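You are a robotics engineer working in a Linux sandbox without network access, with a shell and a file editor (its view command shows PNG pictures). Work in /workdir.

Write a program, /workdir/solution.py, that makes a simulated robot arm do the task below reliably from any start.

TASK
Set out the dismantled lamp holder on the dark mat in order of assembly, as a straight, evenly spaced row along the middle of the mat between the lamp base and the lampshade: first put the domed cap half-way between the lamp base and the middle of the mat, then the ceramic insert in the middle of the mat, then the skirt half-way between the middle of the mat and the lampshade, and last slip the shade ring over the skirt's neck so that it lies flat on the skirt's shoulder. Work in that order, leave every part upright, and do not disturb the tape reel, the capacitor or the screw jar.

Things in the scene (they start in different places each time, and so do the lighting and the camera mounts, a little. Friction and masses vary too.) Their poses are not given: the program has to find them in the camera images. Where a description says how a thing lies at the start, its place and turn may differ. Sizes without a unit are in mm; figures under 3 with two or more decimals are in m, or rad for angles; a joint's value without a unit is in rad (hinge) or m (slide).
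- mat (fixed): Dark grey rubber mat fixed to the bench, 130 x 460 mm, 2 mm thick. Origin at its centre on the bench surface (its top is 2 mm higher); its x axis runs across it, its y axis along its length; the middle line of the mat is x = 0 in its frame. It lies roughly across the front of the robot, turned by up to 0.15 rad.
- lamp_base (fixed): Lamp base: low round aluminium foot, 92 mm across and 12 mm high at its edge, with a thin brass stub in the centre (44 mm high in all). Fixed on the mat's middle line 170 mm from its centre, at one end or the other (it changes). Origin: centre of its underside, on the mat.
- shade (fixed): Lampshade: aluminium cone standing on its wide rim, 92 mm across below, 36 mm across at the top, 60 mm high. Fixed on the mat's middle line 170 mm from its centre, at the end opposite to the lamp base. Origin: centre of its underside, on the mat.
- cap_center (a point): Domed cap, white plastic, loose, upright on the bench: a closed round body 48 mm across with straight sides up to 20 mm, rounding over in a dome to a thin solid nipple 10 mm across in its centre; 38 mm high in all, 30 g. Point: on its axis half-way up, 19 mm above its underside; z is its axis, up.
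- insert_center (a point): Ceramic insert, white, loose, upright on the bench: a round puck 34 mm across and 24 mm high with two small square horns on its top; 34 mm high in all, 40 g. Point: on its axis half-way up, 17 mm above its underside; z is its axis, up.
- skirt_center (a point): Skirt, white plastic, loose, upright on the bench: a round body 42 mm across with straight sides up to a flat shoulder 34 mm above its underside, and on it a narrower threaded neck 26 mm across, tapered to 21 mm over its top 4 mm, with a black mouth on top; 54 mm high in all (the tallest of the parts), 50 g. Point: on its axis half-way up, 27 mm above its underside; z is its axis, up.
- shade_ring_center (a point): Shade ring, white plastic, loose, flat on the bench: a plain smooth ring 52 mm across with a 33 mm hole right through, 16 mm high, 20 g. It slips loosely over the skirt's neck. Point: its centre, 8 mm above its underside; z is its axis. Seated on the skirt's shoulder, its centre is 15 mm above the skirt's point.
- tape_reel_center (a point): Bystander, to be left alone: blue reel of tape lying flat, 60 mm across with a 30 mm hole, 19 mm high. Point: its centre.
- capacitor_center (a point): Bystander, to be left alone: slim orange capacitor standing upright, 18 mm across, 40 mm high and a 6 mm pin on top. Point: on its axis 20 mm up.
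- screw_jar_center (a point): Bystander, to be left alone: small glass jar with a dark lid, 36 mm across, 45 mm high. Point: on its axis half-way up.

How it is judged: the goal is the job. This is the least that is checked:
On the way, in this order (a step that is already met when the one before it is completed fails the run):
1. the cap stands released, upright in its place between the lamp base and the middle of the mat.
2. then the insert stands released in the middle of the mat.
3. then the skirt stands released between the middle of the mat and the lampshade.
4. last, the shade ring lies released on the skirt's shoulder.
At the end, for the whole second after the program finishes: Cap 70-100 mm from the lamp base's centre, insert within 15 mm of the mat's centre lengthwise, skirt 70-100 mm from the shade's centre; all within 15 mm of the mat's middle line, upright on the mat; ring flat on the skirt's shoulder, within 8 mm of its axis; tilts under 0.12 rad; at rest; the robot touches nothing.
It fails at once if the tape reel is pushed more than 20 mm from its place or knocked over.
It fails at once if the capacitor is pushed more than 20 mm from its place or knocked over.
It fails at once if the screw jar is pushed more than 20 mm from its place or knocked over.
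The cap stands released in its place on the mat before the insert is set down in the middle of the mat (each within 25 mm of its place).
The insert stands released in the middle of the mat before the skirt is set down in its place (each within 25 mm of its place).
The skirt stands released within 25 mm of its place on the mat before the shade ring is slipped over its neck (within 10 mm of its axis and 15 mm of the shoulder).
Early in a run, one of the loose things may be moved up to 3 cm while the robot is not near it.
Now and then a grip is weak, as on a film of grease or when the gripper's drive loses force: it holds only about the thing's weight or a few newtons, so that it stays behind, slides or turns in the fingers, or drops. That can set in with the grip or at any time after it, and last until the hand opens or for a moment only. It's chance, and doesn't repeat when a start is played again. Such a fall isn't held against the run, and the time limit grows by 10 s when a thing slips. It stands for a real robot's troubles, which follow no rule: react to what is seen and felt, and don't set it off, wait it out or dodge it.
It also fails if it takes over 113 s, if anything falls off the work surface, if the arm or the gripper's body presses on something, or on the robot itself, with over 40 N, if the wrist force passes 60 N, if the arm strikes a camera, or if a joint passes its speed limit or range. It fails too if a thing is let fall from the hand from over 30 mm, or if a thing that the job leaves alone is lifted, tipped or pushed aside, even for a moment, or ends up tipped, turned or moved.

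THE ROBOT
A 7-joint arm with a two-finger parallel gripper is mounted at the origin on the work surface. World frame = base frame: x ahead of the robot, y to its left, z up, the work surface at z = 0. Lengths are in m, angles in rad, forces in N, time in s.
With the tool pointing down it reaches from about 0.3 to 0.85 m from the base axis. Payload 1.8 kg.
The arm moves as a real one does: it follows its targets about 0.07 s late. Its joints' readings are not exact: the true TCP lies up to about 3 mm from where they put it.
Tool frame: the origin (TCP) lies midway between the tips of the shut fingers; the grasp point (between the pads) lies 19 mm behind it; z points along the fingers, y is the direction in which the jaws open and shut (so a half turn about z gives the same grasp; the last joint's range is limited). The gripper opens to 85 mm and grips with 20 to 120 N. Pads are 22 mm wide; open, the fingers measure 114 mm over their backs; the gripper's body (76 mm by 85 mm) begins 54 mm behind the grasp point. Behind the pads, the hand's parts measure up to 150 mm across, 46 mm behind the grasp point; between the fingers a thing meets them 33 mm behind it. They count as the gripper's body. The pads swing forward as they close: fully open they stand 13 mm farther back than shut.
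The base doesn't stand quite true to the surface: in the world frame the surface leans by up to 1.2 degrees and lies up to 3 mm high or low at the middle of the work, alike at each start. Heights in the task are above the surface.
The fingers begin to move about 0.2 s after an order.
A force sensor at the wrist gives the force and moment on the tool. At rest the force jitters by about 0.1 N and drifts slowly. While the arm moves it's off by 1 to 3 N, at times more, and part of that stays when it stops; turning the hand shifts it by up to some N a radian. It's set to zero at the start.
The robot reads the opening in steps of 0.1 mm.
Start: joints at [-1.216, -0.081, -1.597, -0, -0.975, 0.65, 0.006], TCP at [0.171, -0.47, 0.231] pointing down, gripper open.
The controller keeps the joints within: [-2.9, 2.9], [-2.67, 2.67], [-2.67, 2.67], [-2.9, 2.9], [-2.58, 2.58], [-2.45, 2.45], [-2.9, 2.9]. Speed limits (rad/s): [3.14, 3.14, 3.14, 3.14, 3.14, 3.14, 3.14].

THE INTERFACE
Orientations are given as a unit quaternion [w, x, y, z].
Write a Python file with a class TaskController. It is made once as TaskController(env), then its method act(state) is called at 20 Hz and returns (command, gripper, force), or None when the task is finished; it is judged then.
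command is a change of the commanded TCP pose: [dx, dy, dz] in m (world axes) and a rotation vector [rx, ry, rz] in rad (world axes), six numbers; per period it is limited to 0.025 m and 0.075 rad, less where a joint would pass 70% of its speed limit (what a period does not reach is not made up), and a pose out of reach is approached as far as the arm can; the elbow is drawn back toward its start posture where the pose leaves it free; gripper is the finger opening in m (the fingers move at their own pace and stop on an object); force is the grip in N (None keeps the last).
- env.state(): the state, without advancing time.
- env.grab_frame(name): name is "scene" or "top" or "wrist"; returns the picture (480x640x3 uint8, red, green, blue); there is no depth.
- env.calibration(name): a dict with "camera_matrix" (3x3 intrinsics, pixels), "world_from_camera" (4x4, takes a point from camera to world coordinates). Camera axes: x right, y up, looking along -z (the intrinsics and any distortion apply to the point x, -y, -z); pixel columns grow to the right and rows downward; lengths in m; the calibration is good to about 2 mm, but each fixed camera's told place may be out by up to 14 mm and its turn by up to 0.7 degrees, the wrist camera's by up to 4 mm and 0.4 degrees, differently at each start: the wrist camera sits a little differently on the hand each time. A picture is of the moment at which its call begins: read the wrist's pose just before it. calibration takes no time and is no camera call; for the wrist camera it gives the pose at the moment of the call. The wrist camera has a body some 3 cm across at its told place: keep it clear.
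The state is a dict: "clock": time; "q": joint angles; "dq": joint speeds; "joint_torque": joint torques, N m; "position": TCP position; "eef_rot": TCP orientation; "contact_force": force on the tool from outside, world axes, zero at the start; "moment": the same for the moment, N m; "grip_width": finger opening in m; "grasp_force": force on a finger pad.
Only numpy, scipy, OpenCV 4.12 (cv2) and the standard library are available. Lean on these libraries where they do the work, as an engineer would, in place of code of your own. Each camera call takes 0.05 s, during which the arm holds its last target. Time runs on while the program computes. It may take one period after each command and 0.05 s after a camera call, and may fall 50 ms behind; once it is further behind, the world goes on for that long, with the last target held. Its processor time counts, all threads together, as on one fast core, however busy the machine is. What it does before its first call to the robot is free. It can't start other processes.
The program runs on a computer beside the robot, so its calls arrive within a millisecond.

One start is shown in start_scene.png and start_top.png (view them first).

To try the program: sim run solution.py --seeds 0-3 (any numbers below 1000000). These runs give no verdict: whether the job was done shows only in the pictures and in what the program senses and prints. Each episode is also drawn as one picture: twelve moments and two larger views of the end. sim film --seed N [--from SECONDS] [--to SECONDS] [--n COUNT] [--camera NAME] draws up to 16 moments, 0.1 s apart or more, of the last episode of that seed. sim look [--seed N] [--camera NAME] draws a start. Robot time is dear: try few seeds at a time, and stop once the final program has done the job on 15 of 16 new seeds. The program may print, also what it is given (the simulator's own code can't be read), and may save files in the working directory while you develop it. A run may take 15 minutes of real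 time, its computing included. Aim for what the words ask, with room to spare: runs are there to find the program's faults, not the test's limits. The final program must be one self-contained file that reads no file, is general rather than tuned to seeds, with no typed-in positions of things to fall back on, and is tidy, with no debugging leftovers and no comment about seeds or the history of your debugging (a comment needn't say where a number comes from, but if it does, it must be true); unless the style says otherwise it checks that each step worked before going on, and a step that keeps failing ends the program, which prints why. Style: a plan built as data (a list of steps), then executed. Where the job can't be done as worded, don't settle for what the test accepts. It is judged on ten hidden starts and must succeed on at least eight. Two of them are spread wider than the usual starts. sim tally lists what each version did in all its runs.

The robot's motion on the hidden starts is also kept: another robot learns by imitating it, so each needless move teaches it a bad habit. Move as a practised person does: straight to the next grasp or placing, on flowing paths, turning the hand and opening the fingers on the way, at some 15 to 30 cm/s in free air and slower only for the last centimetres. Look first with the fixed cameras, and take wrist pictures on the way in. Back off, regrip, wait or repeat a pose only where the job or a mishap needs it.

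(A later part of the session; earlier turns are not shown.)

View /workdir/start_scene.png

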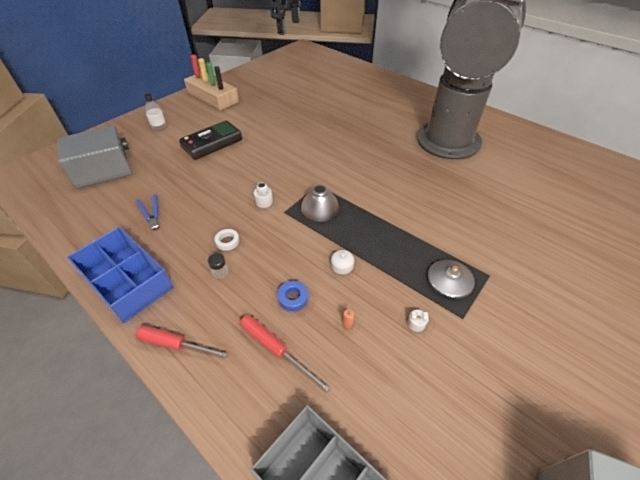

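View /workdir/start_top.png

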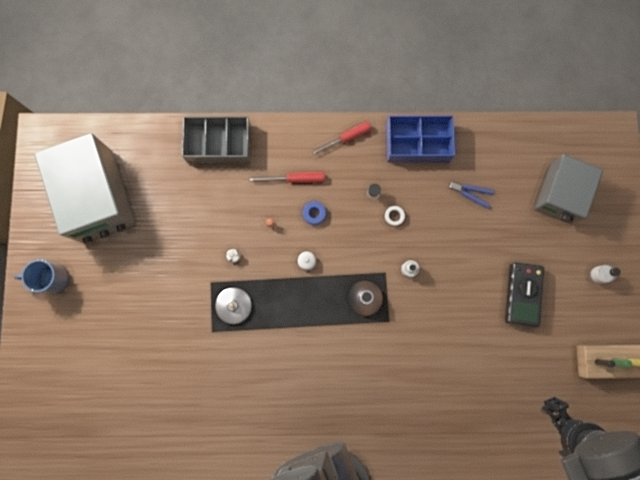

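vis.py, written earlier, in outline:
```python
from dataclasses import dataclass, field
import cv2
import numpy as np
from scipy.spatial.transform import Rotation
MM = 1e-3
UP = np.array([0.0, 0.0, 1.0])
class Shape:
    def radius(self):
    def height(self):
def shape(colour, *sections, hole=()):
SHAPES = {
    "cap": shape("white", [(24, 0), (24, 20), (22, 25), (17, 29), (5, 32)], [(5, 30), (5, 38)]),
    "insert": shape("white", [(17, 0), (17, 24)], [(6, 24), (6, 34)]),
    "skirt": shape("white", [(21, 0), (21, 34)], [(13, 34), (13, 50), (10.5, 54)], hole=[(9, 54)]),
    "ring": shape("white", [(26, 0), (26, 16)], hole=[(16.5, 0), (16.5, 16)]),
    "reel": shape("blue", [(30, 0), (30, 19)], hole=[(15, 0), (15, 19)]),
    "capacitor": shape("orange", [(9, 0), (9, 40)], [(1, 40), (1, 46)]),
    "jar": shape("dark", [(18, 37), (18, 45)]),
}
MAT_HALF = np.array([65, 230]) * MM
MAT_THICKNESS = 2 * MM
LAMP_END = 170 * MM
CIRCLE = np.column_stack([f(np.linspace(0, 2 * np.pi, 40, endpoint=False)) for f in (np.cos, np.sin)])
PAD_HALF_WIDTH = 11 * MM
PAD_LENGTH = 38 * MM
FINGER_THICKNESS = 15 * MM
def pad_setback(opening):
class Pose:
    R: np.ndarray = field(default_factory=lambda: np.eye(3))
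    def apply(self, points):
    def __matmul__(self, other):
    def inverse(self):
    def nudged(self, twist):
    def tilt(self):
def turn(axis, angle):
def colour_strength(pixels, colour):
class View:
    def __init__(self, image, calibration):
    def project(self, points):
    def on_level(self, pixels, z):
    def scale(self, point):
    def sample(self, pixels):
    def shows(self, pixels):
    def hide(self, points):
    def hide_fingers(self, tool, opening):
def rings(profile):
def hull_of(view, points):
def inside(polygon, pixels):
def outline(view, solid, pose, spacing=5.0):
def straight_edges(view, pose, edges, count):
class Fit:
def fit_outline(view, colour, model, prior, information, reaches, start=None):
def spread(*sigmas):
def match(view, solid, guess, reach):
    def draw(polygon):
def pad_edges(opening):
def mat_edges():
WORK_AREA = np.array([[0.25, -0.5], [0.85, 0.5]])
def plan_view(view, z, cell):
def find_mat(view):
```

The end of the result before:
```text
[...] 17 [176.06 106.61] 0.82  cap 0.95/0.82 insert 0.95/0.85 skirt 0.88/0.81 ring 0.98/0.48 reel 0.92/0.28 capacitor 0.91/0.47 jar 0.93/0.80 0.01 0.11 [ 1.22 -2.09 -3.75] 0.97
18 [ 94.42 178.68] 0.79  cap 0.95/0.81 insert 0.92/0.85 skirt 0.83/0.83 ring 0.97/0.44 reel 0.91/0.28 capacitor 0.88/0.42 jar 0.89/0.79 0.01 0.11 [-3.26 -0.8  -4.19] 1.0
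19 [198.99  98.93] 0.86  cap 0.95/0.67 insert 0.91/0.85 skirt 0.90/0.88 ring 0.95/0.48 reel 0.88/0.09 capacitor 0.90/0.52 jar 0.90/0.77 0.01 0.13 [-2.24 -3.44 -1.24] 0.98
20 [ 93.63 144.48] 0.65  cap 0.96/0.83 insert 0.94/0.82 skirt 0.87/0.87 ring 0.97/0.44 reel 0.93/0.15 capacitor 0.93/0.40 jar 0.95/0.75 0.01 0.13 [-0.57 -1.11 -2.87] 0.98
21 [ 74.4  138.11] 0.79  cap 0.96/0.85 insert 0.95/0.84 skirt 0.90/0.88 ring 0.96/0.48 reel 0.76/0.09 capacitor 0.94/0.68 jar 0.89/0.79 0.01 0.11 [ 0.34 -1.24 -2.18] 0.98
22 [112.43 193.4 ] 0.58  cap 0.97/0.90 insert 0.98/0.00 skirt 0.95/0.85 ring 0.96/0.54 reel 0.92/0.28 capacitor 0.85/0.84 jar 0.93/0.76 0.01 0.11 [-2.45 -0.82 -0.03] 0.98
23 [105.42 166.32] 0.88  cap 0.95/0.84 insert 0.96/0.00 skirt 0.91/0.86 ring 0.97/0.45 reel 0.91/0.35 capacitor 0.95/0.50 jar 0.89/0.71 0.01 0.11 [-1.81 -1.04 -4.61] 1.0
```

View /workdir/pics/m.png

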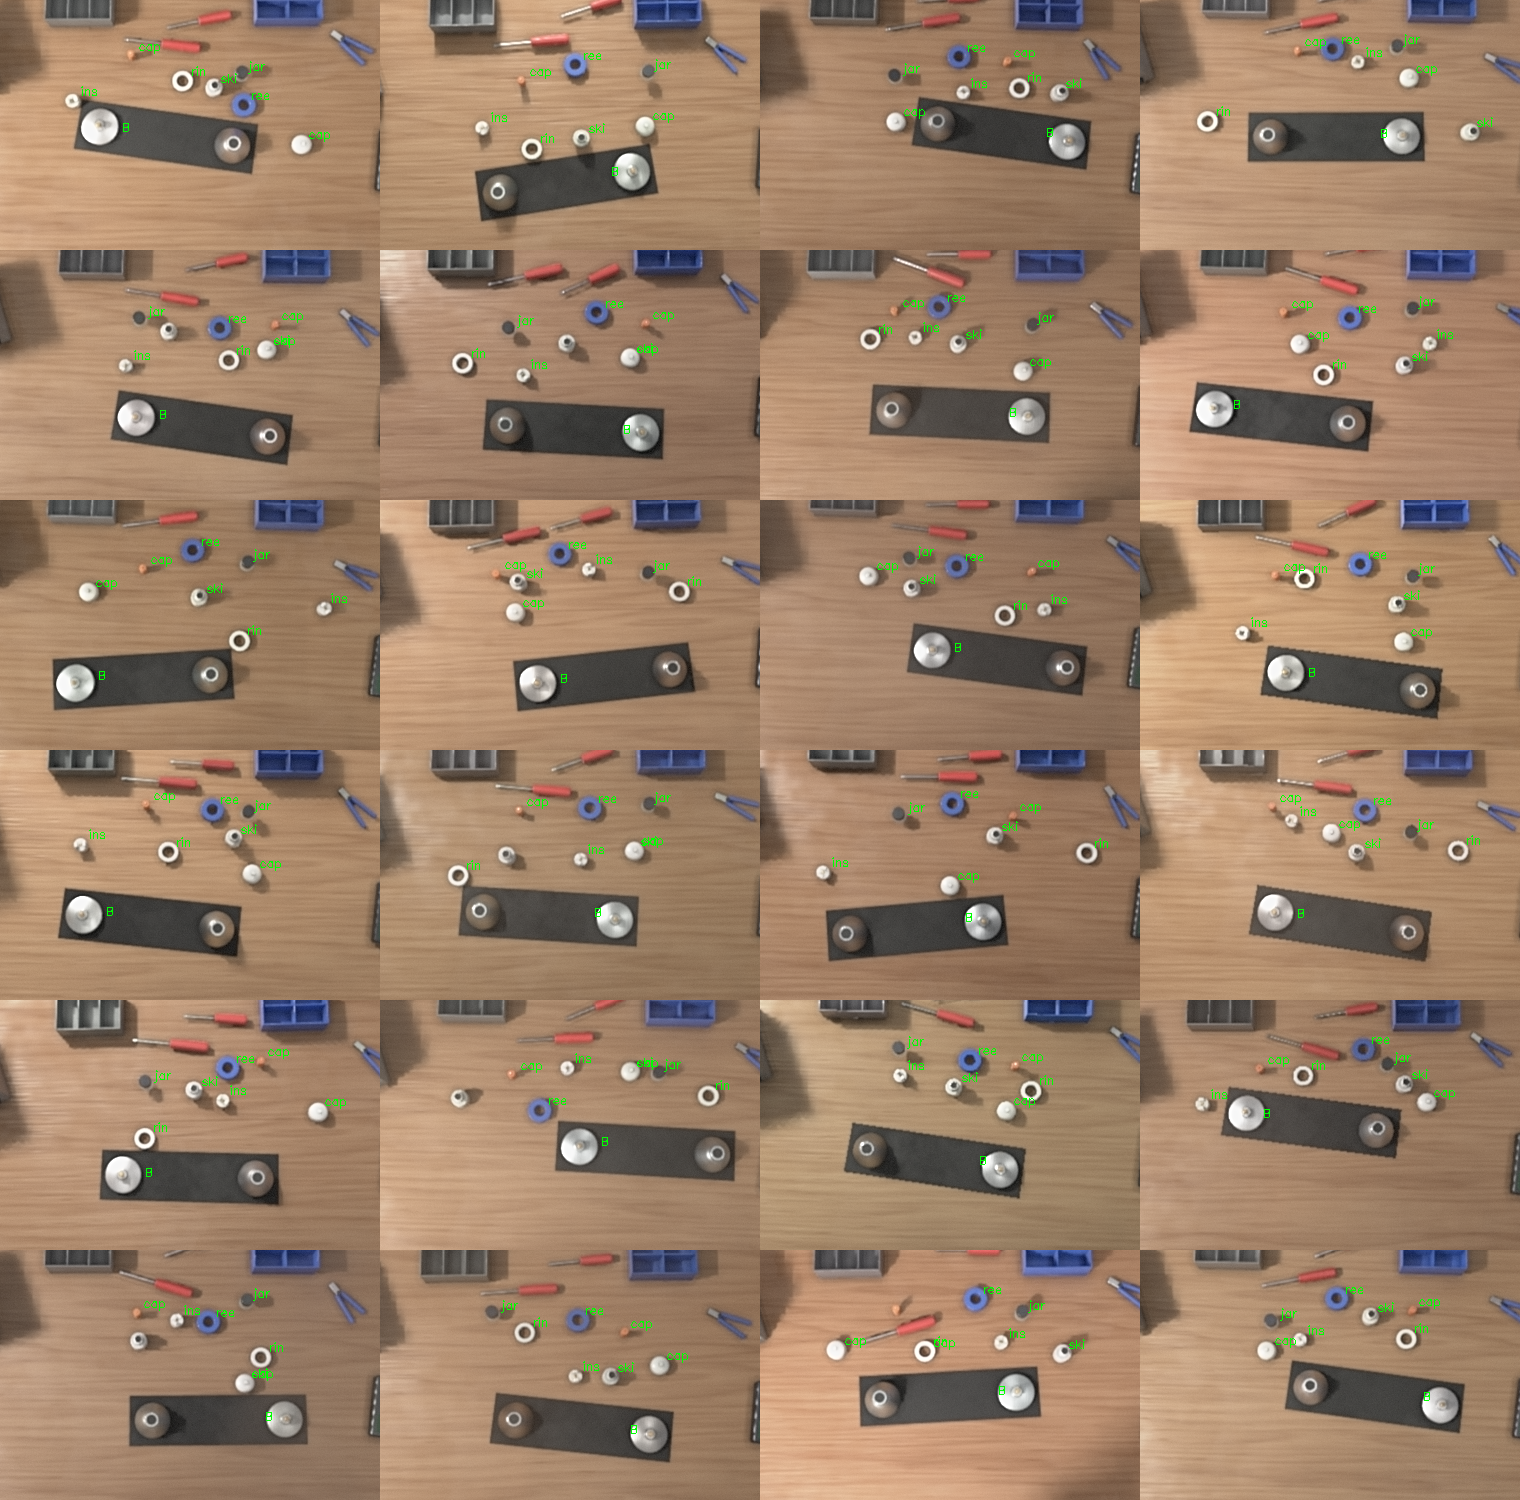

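```bash
cd /workdir; cat > t2.py <<'E'
import pickle,time,numpy as np,cv2,sys
from vis import *
np.set_printoptions(precision=1,suppress=True,linewidth=190)
def tp(st): return Pose(st['position'],Rotation.from_quat(st['eef_rot'],scalar_first=True).as_matrix())
for i in (0,1):
    log,fr=pickle.load(open(f'data/m{i}.pkl','rb'))
    n,st,c,im=fr[0]; w=View(im,c); tool=tp(st)
    f=fit_outline(w,'black',lambda p:straight_edges(w,p,pad_edges(st['grip_width']),15),tool,spread(.005,.005,.005,1e-5,1e-5,1e-5),(22,10,4,3))
    off=(f.pose.p-tool.p)@tool.R; print('off',off*1e3)
    v=View(fr[1][3],fr[1][2]); P={k:search(v,S)[0][1] for k,S in SHAPES.items()}; mat=find_mat(v)[0]
    res={k:[f'top {P[k].p*1e3}'] for k in P}; res['mat']=[f'top {mat.p*1e3} {np.degrees(Rotation.from_matrix(mat.R).as_euler("xyz"))}']; ims=[]
    for j,(n,st,c,im) in enumerate(fr[2:]):
        if n!='wrist': continue
        w=View(im,c); tool=tp(st); w.camera.p-=tool.R@off; w.hide_fingers(tool,st['grip_width']); o=im.copy(); o[w.free==0]//=2; o[w.free==0,1]+=40
        for k,S in SHAPES.items():
            px=w.project(P[k].p)
            if not(0<px[0]<640 and 0<px[1]<480): continue
            t=time.process_time()
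            sc,p=match(w,S,P[k],0.05); t1=time.process_time()
            f=fit_outline(w,S.colour,lambda q:outline(w,S,q),p,spread(.01,.01,.01,1e-4,1e-4,1e-4),(8,4,3))
            res[k].append(f'{j} z{tool.p[2]:.2f} {px} {f.pose.p*1e3} sc {sc:.2f} sup {f.support:.2f} vis {f.visible:.2f} {1e3*(t1-t):.0f} {1e3*(time.process_time()-t1):.0f}ms')
            for q in w.project(outline(w,S,f.pose)[0]): cv2.circle(o,tuple(q.round().astype(int)),1,(255,0,0),-1)
        m=lambda pose: straight_edges(w, pose, mat_edges(), 14)
        I=spread(.015,.015,.004,.015,.015,.015)
        f=fit_outline(w,'grey',m,mat,I,(50,15))
        f=fit_outline(w,'black',m,mat,I,(5,3,3),f.pose)
        res['mat'].append(f'{j} {f.pose.p*1e3} {np.degrees(Rotation.from_matrix(f.pose.R).as_euler("xyz"))} sup {f.support:.2f} vis {f.visible:.2f} sd {np.sqrt(np.diag(np.linalg.inv(f.information)))*1e3}')
        for q in w.project(m(f.pose)[0]): cv2.circle(o,tuple(q.round().astype(int)),2,(0,255,0),-1)
        ims.append(o)
    for k in res: print(k); print('\n'.join('   '+r for r in res[k]))
    cv2.imwrite(f'pics/m{i}.png',np.vstack([np.hstack(ims[i:i+3]) for i in range(0,12,3)])[...,::-1])
E
OMP_NUM_THREADS=1 python3 t2.py
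```

View /workdir/pics/m1.png

```text
off [-2.7 -0.  -2.3]
cap
   top [ 521.1 -267.6   -0. ]
   0 z0.15 [328.2 232.3] [ 514.2 -266.3   -2.1] sc 0.91 sup 1.00 vis 1.00 2 4ms
   1 z0.08 [339.1 272.1] [ 513.9 -266.5   -1.7] sc 0.89 sup 1.00 vis 1.00 2 5ms
insert
   top [639.2 318.3  -0. ]
   8 z0.15 [333.6 242.3] [637.5 330.8  -9.2] sc 0.80 sup 0.82 vis 1.00 2 4ms
   9 z0.08 [341.1 278.3] [637.3 331.1  -8.5] sc 0.78 sup 0.82 vis 1.00 1 4ms
   10 z0.11 [325.9 253. ] [633.9 327.7  -7.9] sc 0.80 sup 0.91 vis 1.00 2 4ms
   11 z0.11 [336.6 237. ] [636.9 323.8  -9.2] sc 0.88 sup 0.89 vis 1.00 2 4ms
skirt
   top [667.9 -45.   -0. ]
   2 z0.15 [116.4 303.4] [662.  -45.2  -0.5] sc 0.87 sup 0.99 vis 1.00 2 5ms
   3 z0.08 [ 54.9 356.3] [661.1 -46.6   2.8] sc 0.71 sup 1.00 vis 0.34 2 5ms
   4 z0.14 [329.4 243.7] [660.5 -46.5   0.3] sc 0.83 sup 0.97 vis 1.00 2 4ms
   5 z0.08 [340.2 271.9] [660.3 -46.4  -0.4] sc 0.81 sup 0.98 vis 1.00 2 5ms
   6 z0.15 [382.1 102.3] [660.4 -46.9  -0.2] sc 0.91 sup 0.99 vis 1.00 2 4ms
   7 z0.08 [390.1 107.3] [660.4 -47.1  -0.1] sc 0.88 sup 0.95 vis 1.00 2 5ms
ring
   top [689.   34.6   0. ]
   2 z0.15 [ 99.2 409.2] [676.1 -26.3   4.5] sc 0.13 sup 0.20 vis 1.00 2 5ms
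   4 z0.14 [296.3 361. ] [680.9  37.6  -4.9] sc 0.84 sup 0.99 vis 1.00 1 4ms
   5 z0.08 [298.3 412.4] [680.7  38.2  -5.1] sc 0.80 sup 0.95 vis 1.00 2 4ms
   6 z0.15 [341.9 236.6] [680.5  35.3  -4.5] sc 0.90 sup 0.92 vis 1.00 2 4ms
   7 z0.08 [339.2 277.5] [680.3  35.4  -4.3] sc 0.87 sup 0.95 vis 1.00 1 4ms
reel
   top [ 623.6 -122.5    0. ]
   0 z0.15 [177.6 434. ] [ 618.2 -120.7   -1.3] sc 0.07 sup 0.47 vis 0.20 2 5ms
   2 z0.15 [175.7 184.1] [ 618.5 -121.6   -5.9] sc 0.89 sup 0.66 vis 1.00 2 4ms
   3 z0.08 [124.1 207.9] [ 618.2 -122.1   -3.8] sc 0.89 sup 0.61 vis 1.00 2 4ms
   4 z0.14 [410.1 109.6] [ 615.4 -122.8   -6.1] sc 0.93 sup 0.73 vis 1.00 1 5ms
   5 z0.08 [444.3 105.4] [ 615.5 -123.1   -4. ] sc 0.92 sup 0.66 vis 1.00 2 5ms
   12 z0.16 [547.1  13.7] [ 615.9 -127.4   -9.9] sc 0.71 sup 0.85 vis 0.75 2 4ms
   15 z0.16 [546.5  11.9] [ 615.9 -127.3   -9.8] sc 0.71 sup 0.83 vis 0.74 2 5ms
   16 z0.16 [546.7  12.2] [ 615.9 -127.4   -9.8] sc 0.71 sup 0.83 vis 0.74 2 6ms
capacitor
   top [757.6 169.   -0. ]
   6 z0.15 [239.4 420.3] [748.2 170.7  -5.1] sc 0.88 sup 0.84 vis 1.00 1 3ms
   11 z0.11 [525.  468.7] [746.9 165.   -0. ] sc 0.12 sup 0.00 vis 0.00 1 1ms
jar
   top [ 700.5 -118.2   -0. ]
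   0 z0.15 [ 66.9 439.3] [ 692.  -182.2   -0.2] sc 0.02 sup 0.17 vis 0.44 1 3ms
   2 z0.15 [ 47.9 190.3] [ 701.5 -116.8   -8.2] sc 0.76 sup 0.68 vis 0.62 2 3ms
   4 z0.14 [271.4 118.1] [ 699.6 -116.7  -24.4] sc 0.88 sup 0.93 vis 1.00 1 3ms
   5 z0.08 [268.5 115.4] [ 699.1 -117.3  -19. ] sc 0.89 sup 0.97 vis 1.00 1 3ms
mat
   top [540.9  74.    2. ] [-0.   0.  -8.9]
   0 [538.5  75.5   3.2] [-0.2 -0.2 -8.5] sup 1.00 vis 0.21 sd [ 1.5  1.1  2.5 12.  11.8  8.1]
   1 [539.2  76.4   2.1] [-0.  -0.3 -8.6] sup 1.00 vis 0.09 sd [ 2.6  4.3  3.9 14.7 12.4 11.2]
   2 [538.3  76.6   2.3] [-0.1 -0.  -8.4] sup 0.99 vis 0.52 sd [ 0.3  0.2  1.1  7.3 14.6  1.8]
   3 [538.2  76.3   2.6] [-0.1 -0.  -8.4] sup 1.00 vis 0.36 sd [ 0.5  0.2  1.3  7.3 14.4  2.5]
   4 [539.   76.3   2.6] [ 0.2  0.1 -8.5] sup 1.00 vis 0.32 sd [ 1.2  0.5  2.3 13.6 12.7  5. ]
   5 [538.8  75.9   2.1] [ 0.2 -0.  -8.5] sup 1.00 vis 0.22 sd [ 2.   0.8  4.  13.6 14.9  6.5]
   6 [538.7  74.3   2.1] [ 0.1 -0.  -8.5] sup 1.00 vis 0.28 sd [ 2.7 14.8  4.  14.  15.   5.7]
   7 [538.7  74.3   2.1] [ 0.2 -0.  -8.5] sup 1.00 vis 0.18 sd [ 3.  14.8  4.  13.4 15.   7. ]
   8 [538.3  76.    0.9] [ 0.  -0.1 -8.5] sup 1.00 vis 0.31 sd [ 0.8  0.4  1.9  9.7 14.1  4.5]
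   9 [538.3  75.8   1.3] [-0.1 -0.1 -8.4] sup 1.00 vis 0.21 sd [ 0.8  0.4  2.6 11.3 13.7  4.7]
   10 [537.4  75.9   2.1] [ 0.2  0.  -8.5] sup 1.00 vis 0.31 sd [ 1.2  0.4  2.5  9.8 12.8  4.4]
   11 [536.9  74.8   2. ] [-0.1  0.2 -8.4] sup 1.00 vis 0.29 sd [ 0.7  0.4  2.1 10.8 12.2  4.2]
   12 [536.3  76.3   2.2] [ 0.1  0.2 -8.4] sup 1.00 vis 0.71 sd [0.2 0.7 0.7 4.8 9.7 1.2]
   15 [536.2  76.3   2.2] [ 0.1  0.2 -8.4] sup 1.00 vis 0.70 sd [0.2 0.7 0.8 4.9 9.8 1.2]
   16 [536.2  76.3   2.2] [ 0.1  0.1 -8.4] sup 1.00 vis 0.70 sd [0.2 0.7 0.8 4.8 9.7 1.2]
off [-2.5 -4.  -1.9]
cap
   top [ 553.6 -151.2   -0. ]
   0 z0.15 [327.5 234.4] [ 562.2 -171.2   -2.3] sc 0.92 sup 0.91 vis 1.00 2 5ms
   1 z0.08 [336.1 272.6] [ 562.2 -171.4   -1.8] sc 0.91 sup 0.94 vis 1.00 2 5ms
   12 z0.16 [572.7 140.4] [ 552.  -192.     1.6] sc 0.42 sup 0.92 vis 0.40 2 4ms
   15 z0.16 [571.9 139.2] [ 552.  -192.2    1.2] sc 0.42 sup 0.92 vis 0.40 2 4ms
   16 z0.16 [571.2 140.8] [ 552.1 -191.6    2.3] sc 0.48 sup 0.96 vis 0.41 2 5ms
insert
   top [556.7 272.2  -0. ]
   4 z0.14 [248.7 427.9] [567.3 255.1  -7.4] sc 0.78 sup 0.76 vis 0.89 2 4ms
   6 z0.15 [ 88.5 297.3] [570.3 253.   -8.6] sc 0.74 sup 0.74 vis 1.00 2 4ms
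   7 z0.08 [ 15.3 355.9] [500.8 213.9   1.1] sc 0.08 sup 0.23 vis 1.00 2 4ms
   8 z0.14 [324.  244.5] [566.1 251.5  -7.7] sc 0.83 sup 0.88 vis 1.00 2 4ms
   9 z0.08 [333.8 279.6] [566.1 251.4  -6.9] sc 0.82 sup 0.78 vis 1.00 2 4ms
   10 z0.11 [318.  254.3] [562.4 248.3  -9.9] sc 0.88 sup 0.93 vis 1.00 2 4ms
   11 z0.11 [328.7 236.1] [566.2 245.1  -8.9] sc 0.77 sup 0.71 vis 1.00 1 4ms
skirt
   top [524.6  15.9  -0. ]
   0 z0.15 [366.1 460.8] [533.2  -4.2   1.5] sc 0.68 sup 0.85 vis 0.48 2 5ms
   2 z0.15 [345.6 239.9] [533.3  -4.6  -1.4] sc 0.79 sup 0.95 vis 1.00 2 5ms
   3 z0.08 [344.8 275.8] [533.3  -5.2  -0.2] sc 0.77 sup 0.95 vis 1.00 2 6ms
   4 z0.14 [290.4  19.6] [534.   -5.9   0.5] sc 0.09 sup 0.75 vis 0.17 2 5ms
   12 z0.16 [292.9 188.6] [531.8  -5.7  -1.5] sc 0.89 sup 1.00 vis 1.00 1 4ms
   15 z0.16 [291.5 187.6] [531.8  -5.8  -1.4] sc 0.89 sup 1.00 vis 1.00 1 4ms
   16 z0.16 [291.6 189. ] [531.8  -5.8  -1.4] sc 0.89 sup 1.00 vis 1.00 2 5ms
ring
   top [499.5 143.3   0. ]
   2 z0.15 [377.7 417.6] [509.2 127.6  -6.4] sc 0.84 sup 0.96 vis 1.00 2 5ms
   4 z0.14 [334.7 248.9] [510.  124.   -4.7] sc 0.91 sup 0.92 vis 1.00 2 5ms
   5 z0.08 [333.  279.1] [510.1 123.7  -4.2] sc 0.89 sup 0.91 vis 1.00 2 5ms
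   6 z0.15 [159.2  85.9] [511.9 122.7  -6.8] sc 0.86 sup 0.85 vis 0.89 2 5ms
   7 z0.08 [93.6 91.1] [511.3 122.4  -2.3] sc 0.64 sup 0.74 vis 0.61 2 5ms
   8 z0.14 [433.9   8.6] [510.1 121.9  -0.2] sc 0.18 sup 0.82 vis 0.15 2 5ms
   10 z0.11 [544.7 350.2] [505.  116.7  -8. ] sc 0.83 sup 0.73 vis 0.71 2 5ms
   11 z0.11 [232.4 440.8] [508.2 114.6  -7.1] sc 0.52 sup 0.87 vis 0.50 2 5ms
   12 z0.16 [ 90.8 228.1] [507.2 124.9  -5.9] sc 0.88 sup 0.99 vis 1.00 2 4ms
   15 z0.16 [ 88.8 227.3] [507.2 124.9  -6.1] sc 0.87 sup 0.96 vis 1.00 1 3ms
   16 z0.16 [ 89.3 228.6] [507.2 124.8  -5.9] sc 0.87 sup 0.96 vis 1.00 2 5ms
reel
   top [717.9  27.1   0. ]
   0 z0.15 [ 95.3 473.8] [758.2 -32.9   0. ] sc 0.00 sup 0.00 vis 0.19 2 5ms
   2 z0.15 [ 33. 255.] [734.7   7.6  -4.1] sc 0.27 sup 0.61 vis 0.45 2 5ms
capacitor
   top [679.5 168.8  -0. ]
   2 z0.15 [120.6 446. ] [661.7 109.4  -0. ] sc 0.03 sup 0.00 vis 0.00 1 1ms
   4 z0.14 [ 45.1 287.2] [688.2 148.   -0.7] sc 0.70 sup 1.00 vis 0.55 2 4ms
   8 z0.14 [96.  61.6] [690.3 146.5  -7.1] sc 0.76 sup 0.88 vis 0.65 1 4ms
   9 z0.08 [46.6 51.6] [687.1 146.8   0.5] sc 0.06 sup 0.82 vis 0.18 1 4ms
   10 z0.11 [544.    0.6] [655.7 127.   -0. ] sc 0.04 sup 0.00 vis 0.37 1 4ms
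   11 z0.11 [535.3 404.3] [648.3 176.4  -0. ] sc 0.03 sup 0.00 vis 0.40 1 4ms
jar
   top [ 691.6 -160.8   -0. ]
   0 z0.15 [ 97.8 218.7] [ 708.4 -181.4  -10.1] sc 0.68 sup 0.66 vis 0.89 2 4ms
   1 z0.08 [ 48.  253.8] [ 641.1 -206.9    1.8] sc 0.59 sup 0.09 vis 1.00 2 4ms
mat
   top [412.7  61.3   2. ] [   0.    -0.  -173.9]
   0 [423.7  35.3   3.3] [  -0.    -0.1 -172.4] sup 1.00 vis 0.42 sd [ 0.6  0.4  1.9  8.8 13.   3.1]
   1 [423.5  35.7   1.4] [  -0.3    0.  -172.4] sup 1.00 vis 0.21 sd [ 1.   1.3  4.  14.5 13.7  4.1]
   2 [420.1  62.3   2.5] [   0.1   -0.1 -172.4] sup 1.00 vis 0.48 sd [ 2.  14.9  1.5  6.3 13.9  2.2]
   3 [420.1  62.3   1.9] [  -0.2   -0.  -172.4] sup 1.00 vis 0.21 sd [ 2.1 14.9  4.  14.8 15.   3. ]
   4 [423.5  35.5   1.4] [   0.1   -0.1 -172.4] sup 0.99 vis 0.48 sd [ 0.4  1.6  1.4  6.7 13.3  2.3]
   5 [420.1  62.3   1.9] [  -0.1   -0.  -172.4] sup 0.93 vis 0.21 sd [ 2.  14.9  4.  14.9 15.   2.4]
   6 [423.4  35.6   1.4] [   0.2    0.  -172.4] sup 0.98 vis 0.39 sd [ 0.5  0.5  1.5  9.6 11.8  2.9]
   7 [423.5  35.4   1.5] [   0.2    0.  -172.4] sup 1.00 vis 0.37 sd [0.5 0.5 1.1 7.3 9.6 2.5]
   8 [423.6  35.    1.1] [  -0.2    0.1 -172.6] sup 1.00 vis 0.19 sd [ 1.7  1.6  4.  14.  13.8  6.1]
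   9 [423.6  34.8   0.9] [  -0.3    0.  -172.8] sup 1.00 vis 0.14 sd [ 2.1  2.   3.9 13.8 14.6  7. ]
   10 [422.8  35.    1.5] [  -0.6   -0.  -173.1] sup 0.90 vis 0.14 sd [ 3.1  0.5  3.9 12.2 14.9  9.2]
   11 [423.3  35.    2.3] [  -0.5   -0.1 -172.7] sup 1.00 vis 0.13 sd [ 1.8  1.5  4.  13.4 14.7  6.6]
   12 [423.   35.4   3.5] [   0.1   -0.2 -172.4] sup 0.98 vis 0.63 sd [0.5 1.4 1.5 6.7 9.5 2.7]
   15 [422.9  35.5   3.2] [   0.1   -0.2 -172.4] sup 0.99 vis 0.57 sd [0.5 1.3 1.6 4.7 9.3 2.3]
   16 [423.   35.2   3.5] [  -0.    -0.2 -172.4] sup 0.95 vis 0.55 sd [ 0.6  1.9  1.6 10.9 10.4  3.6]
```

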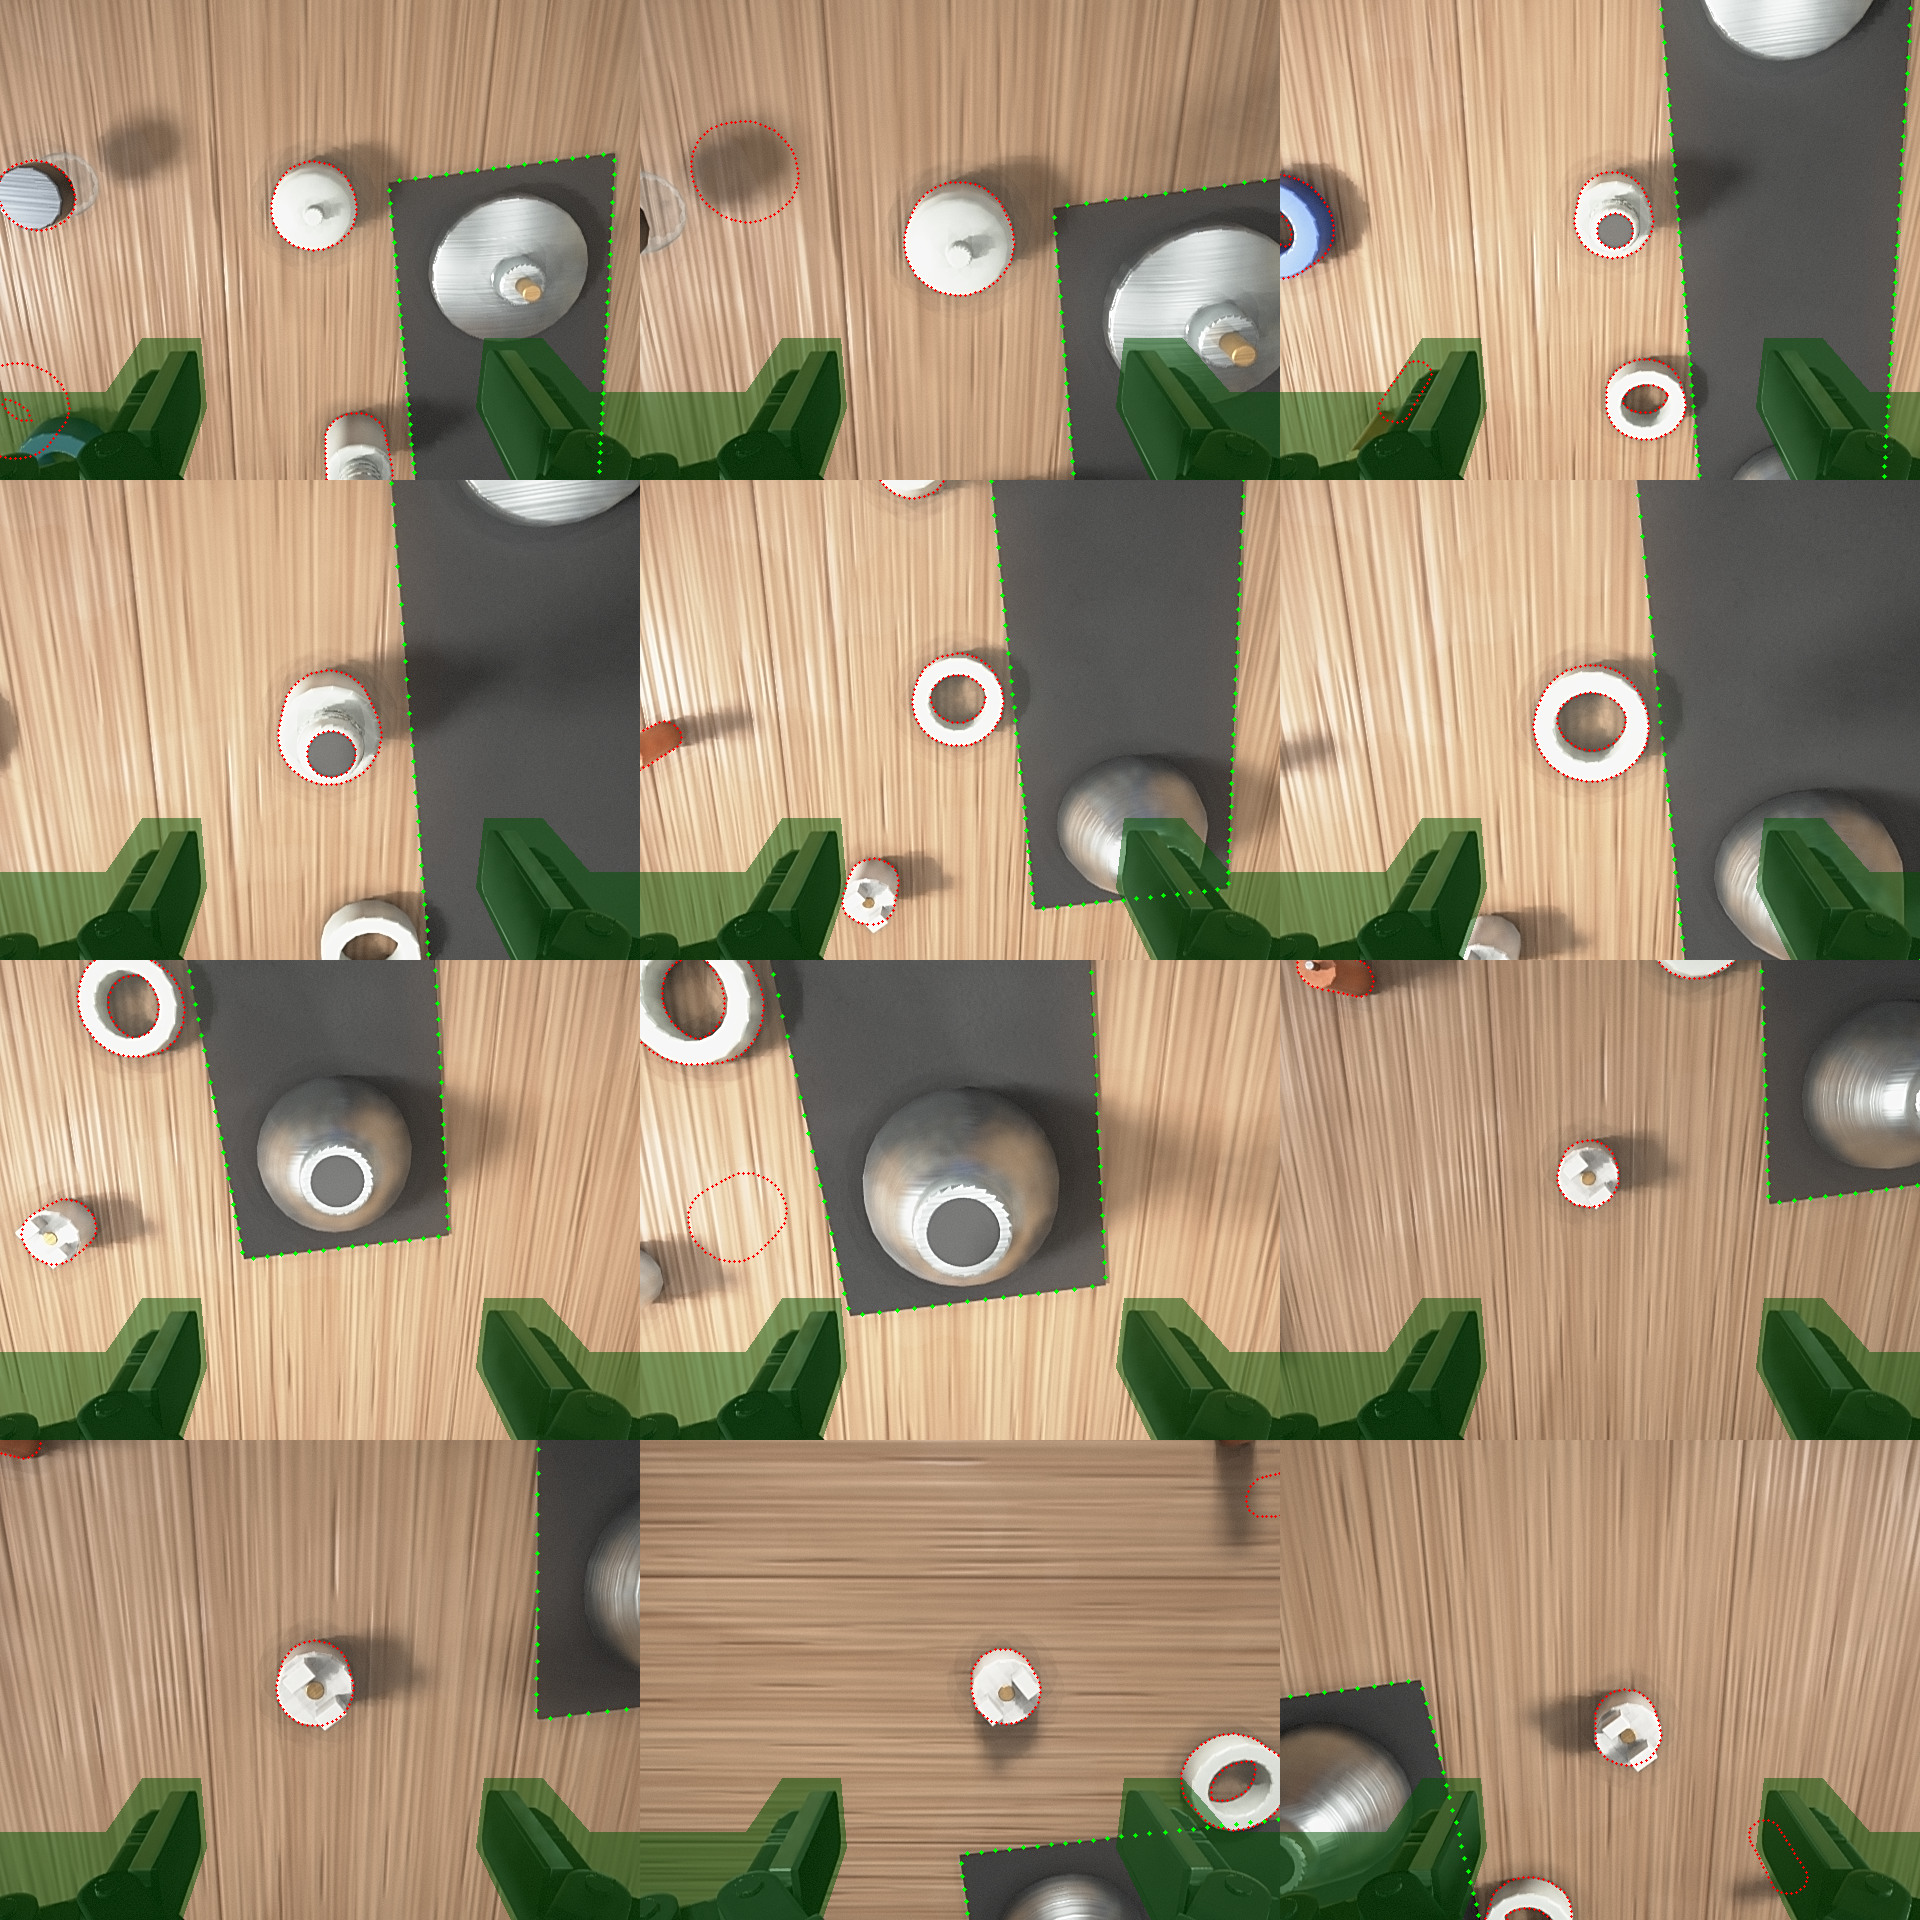

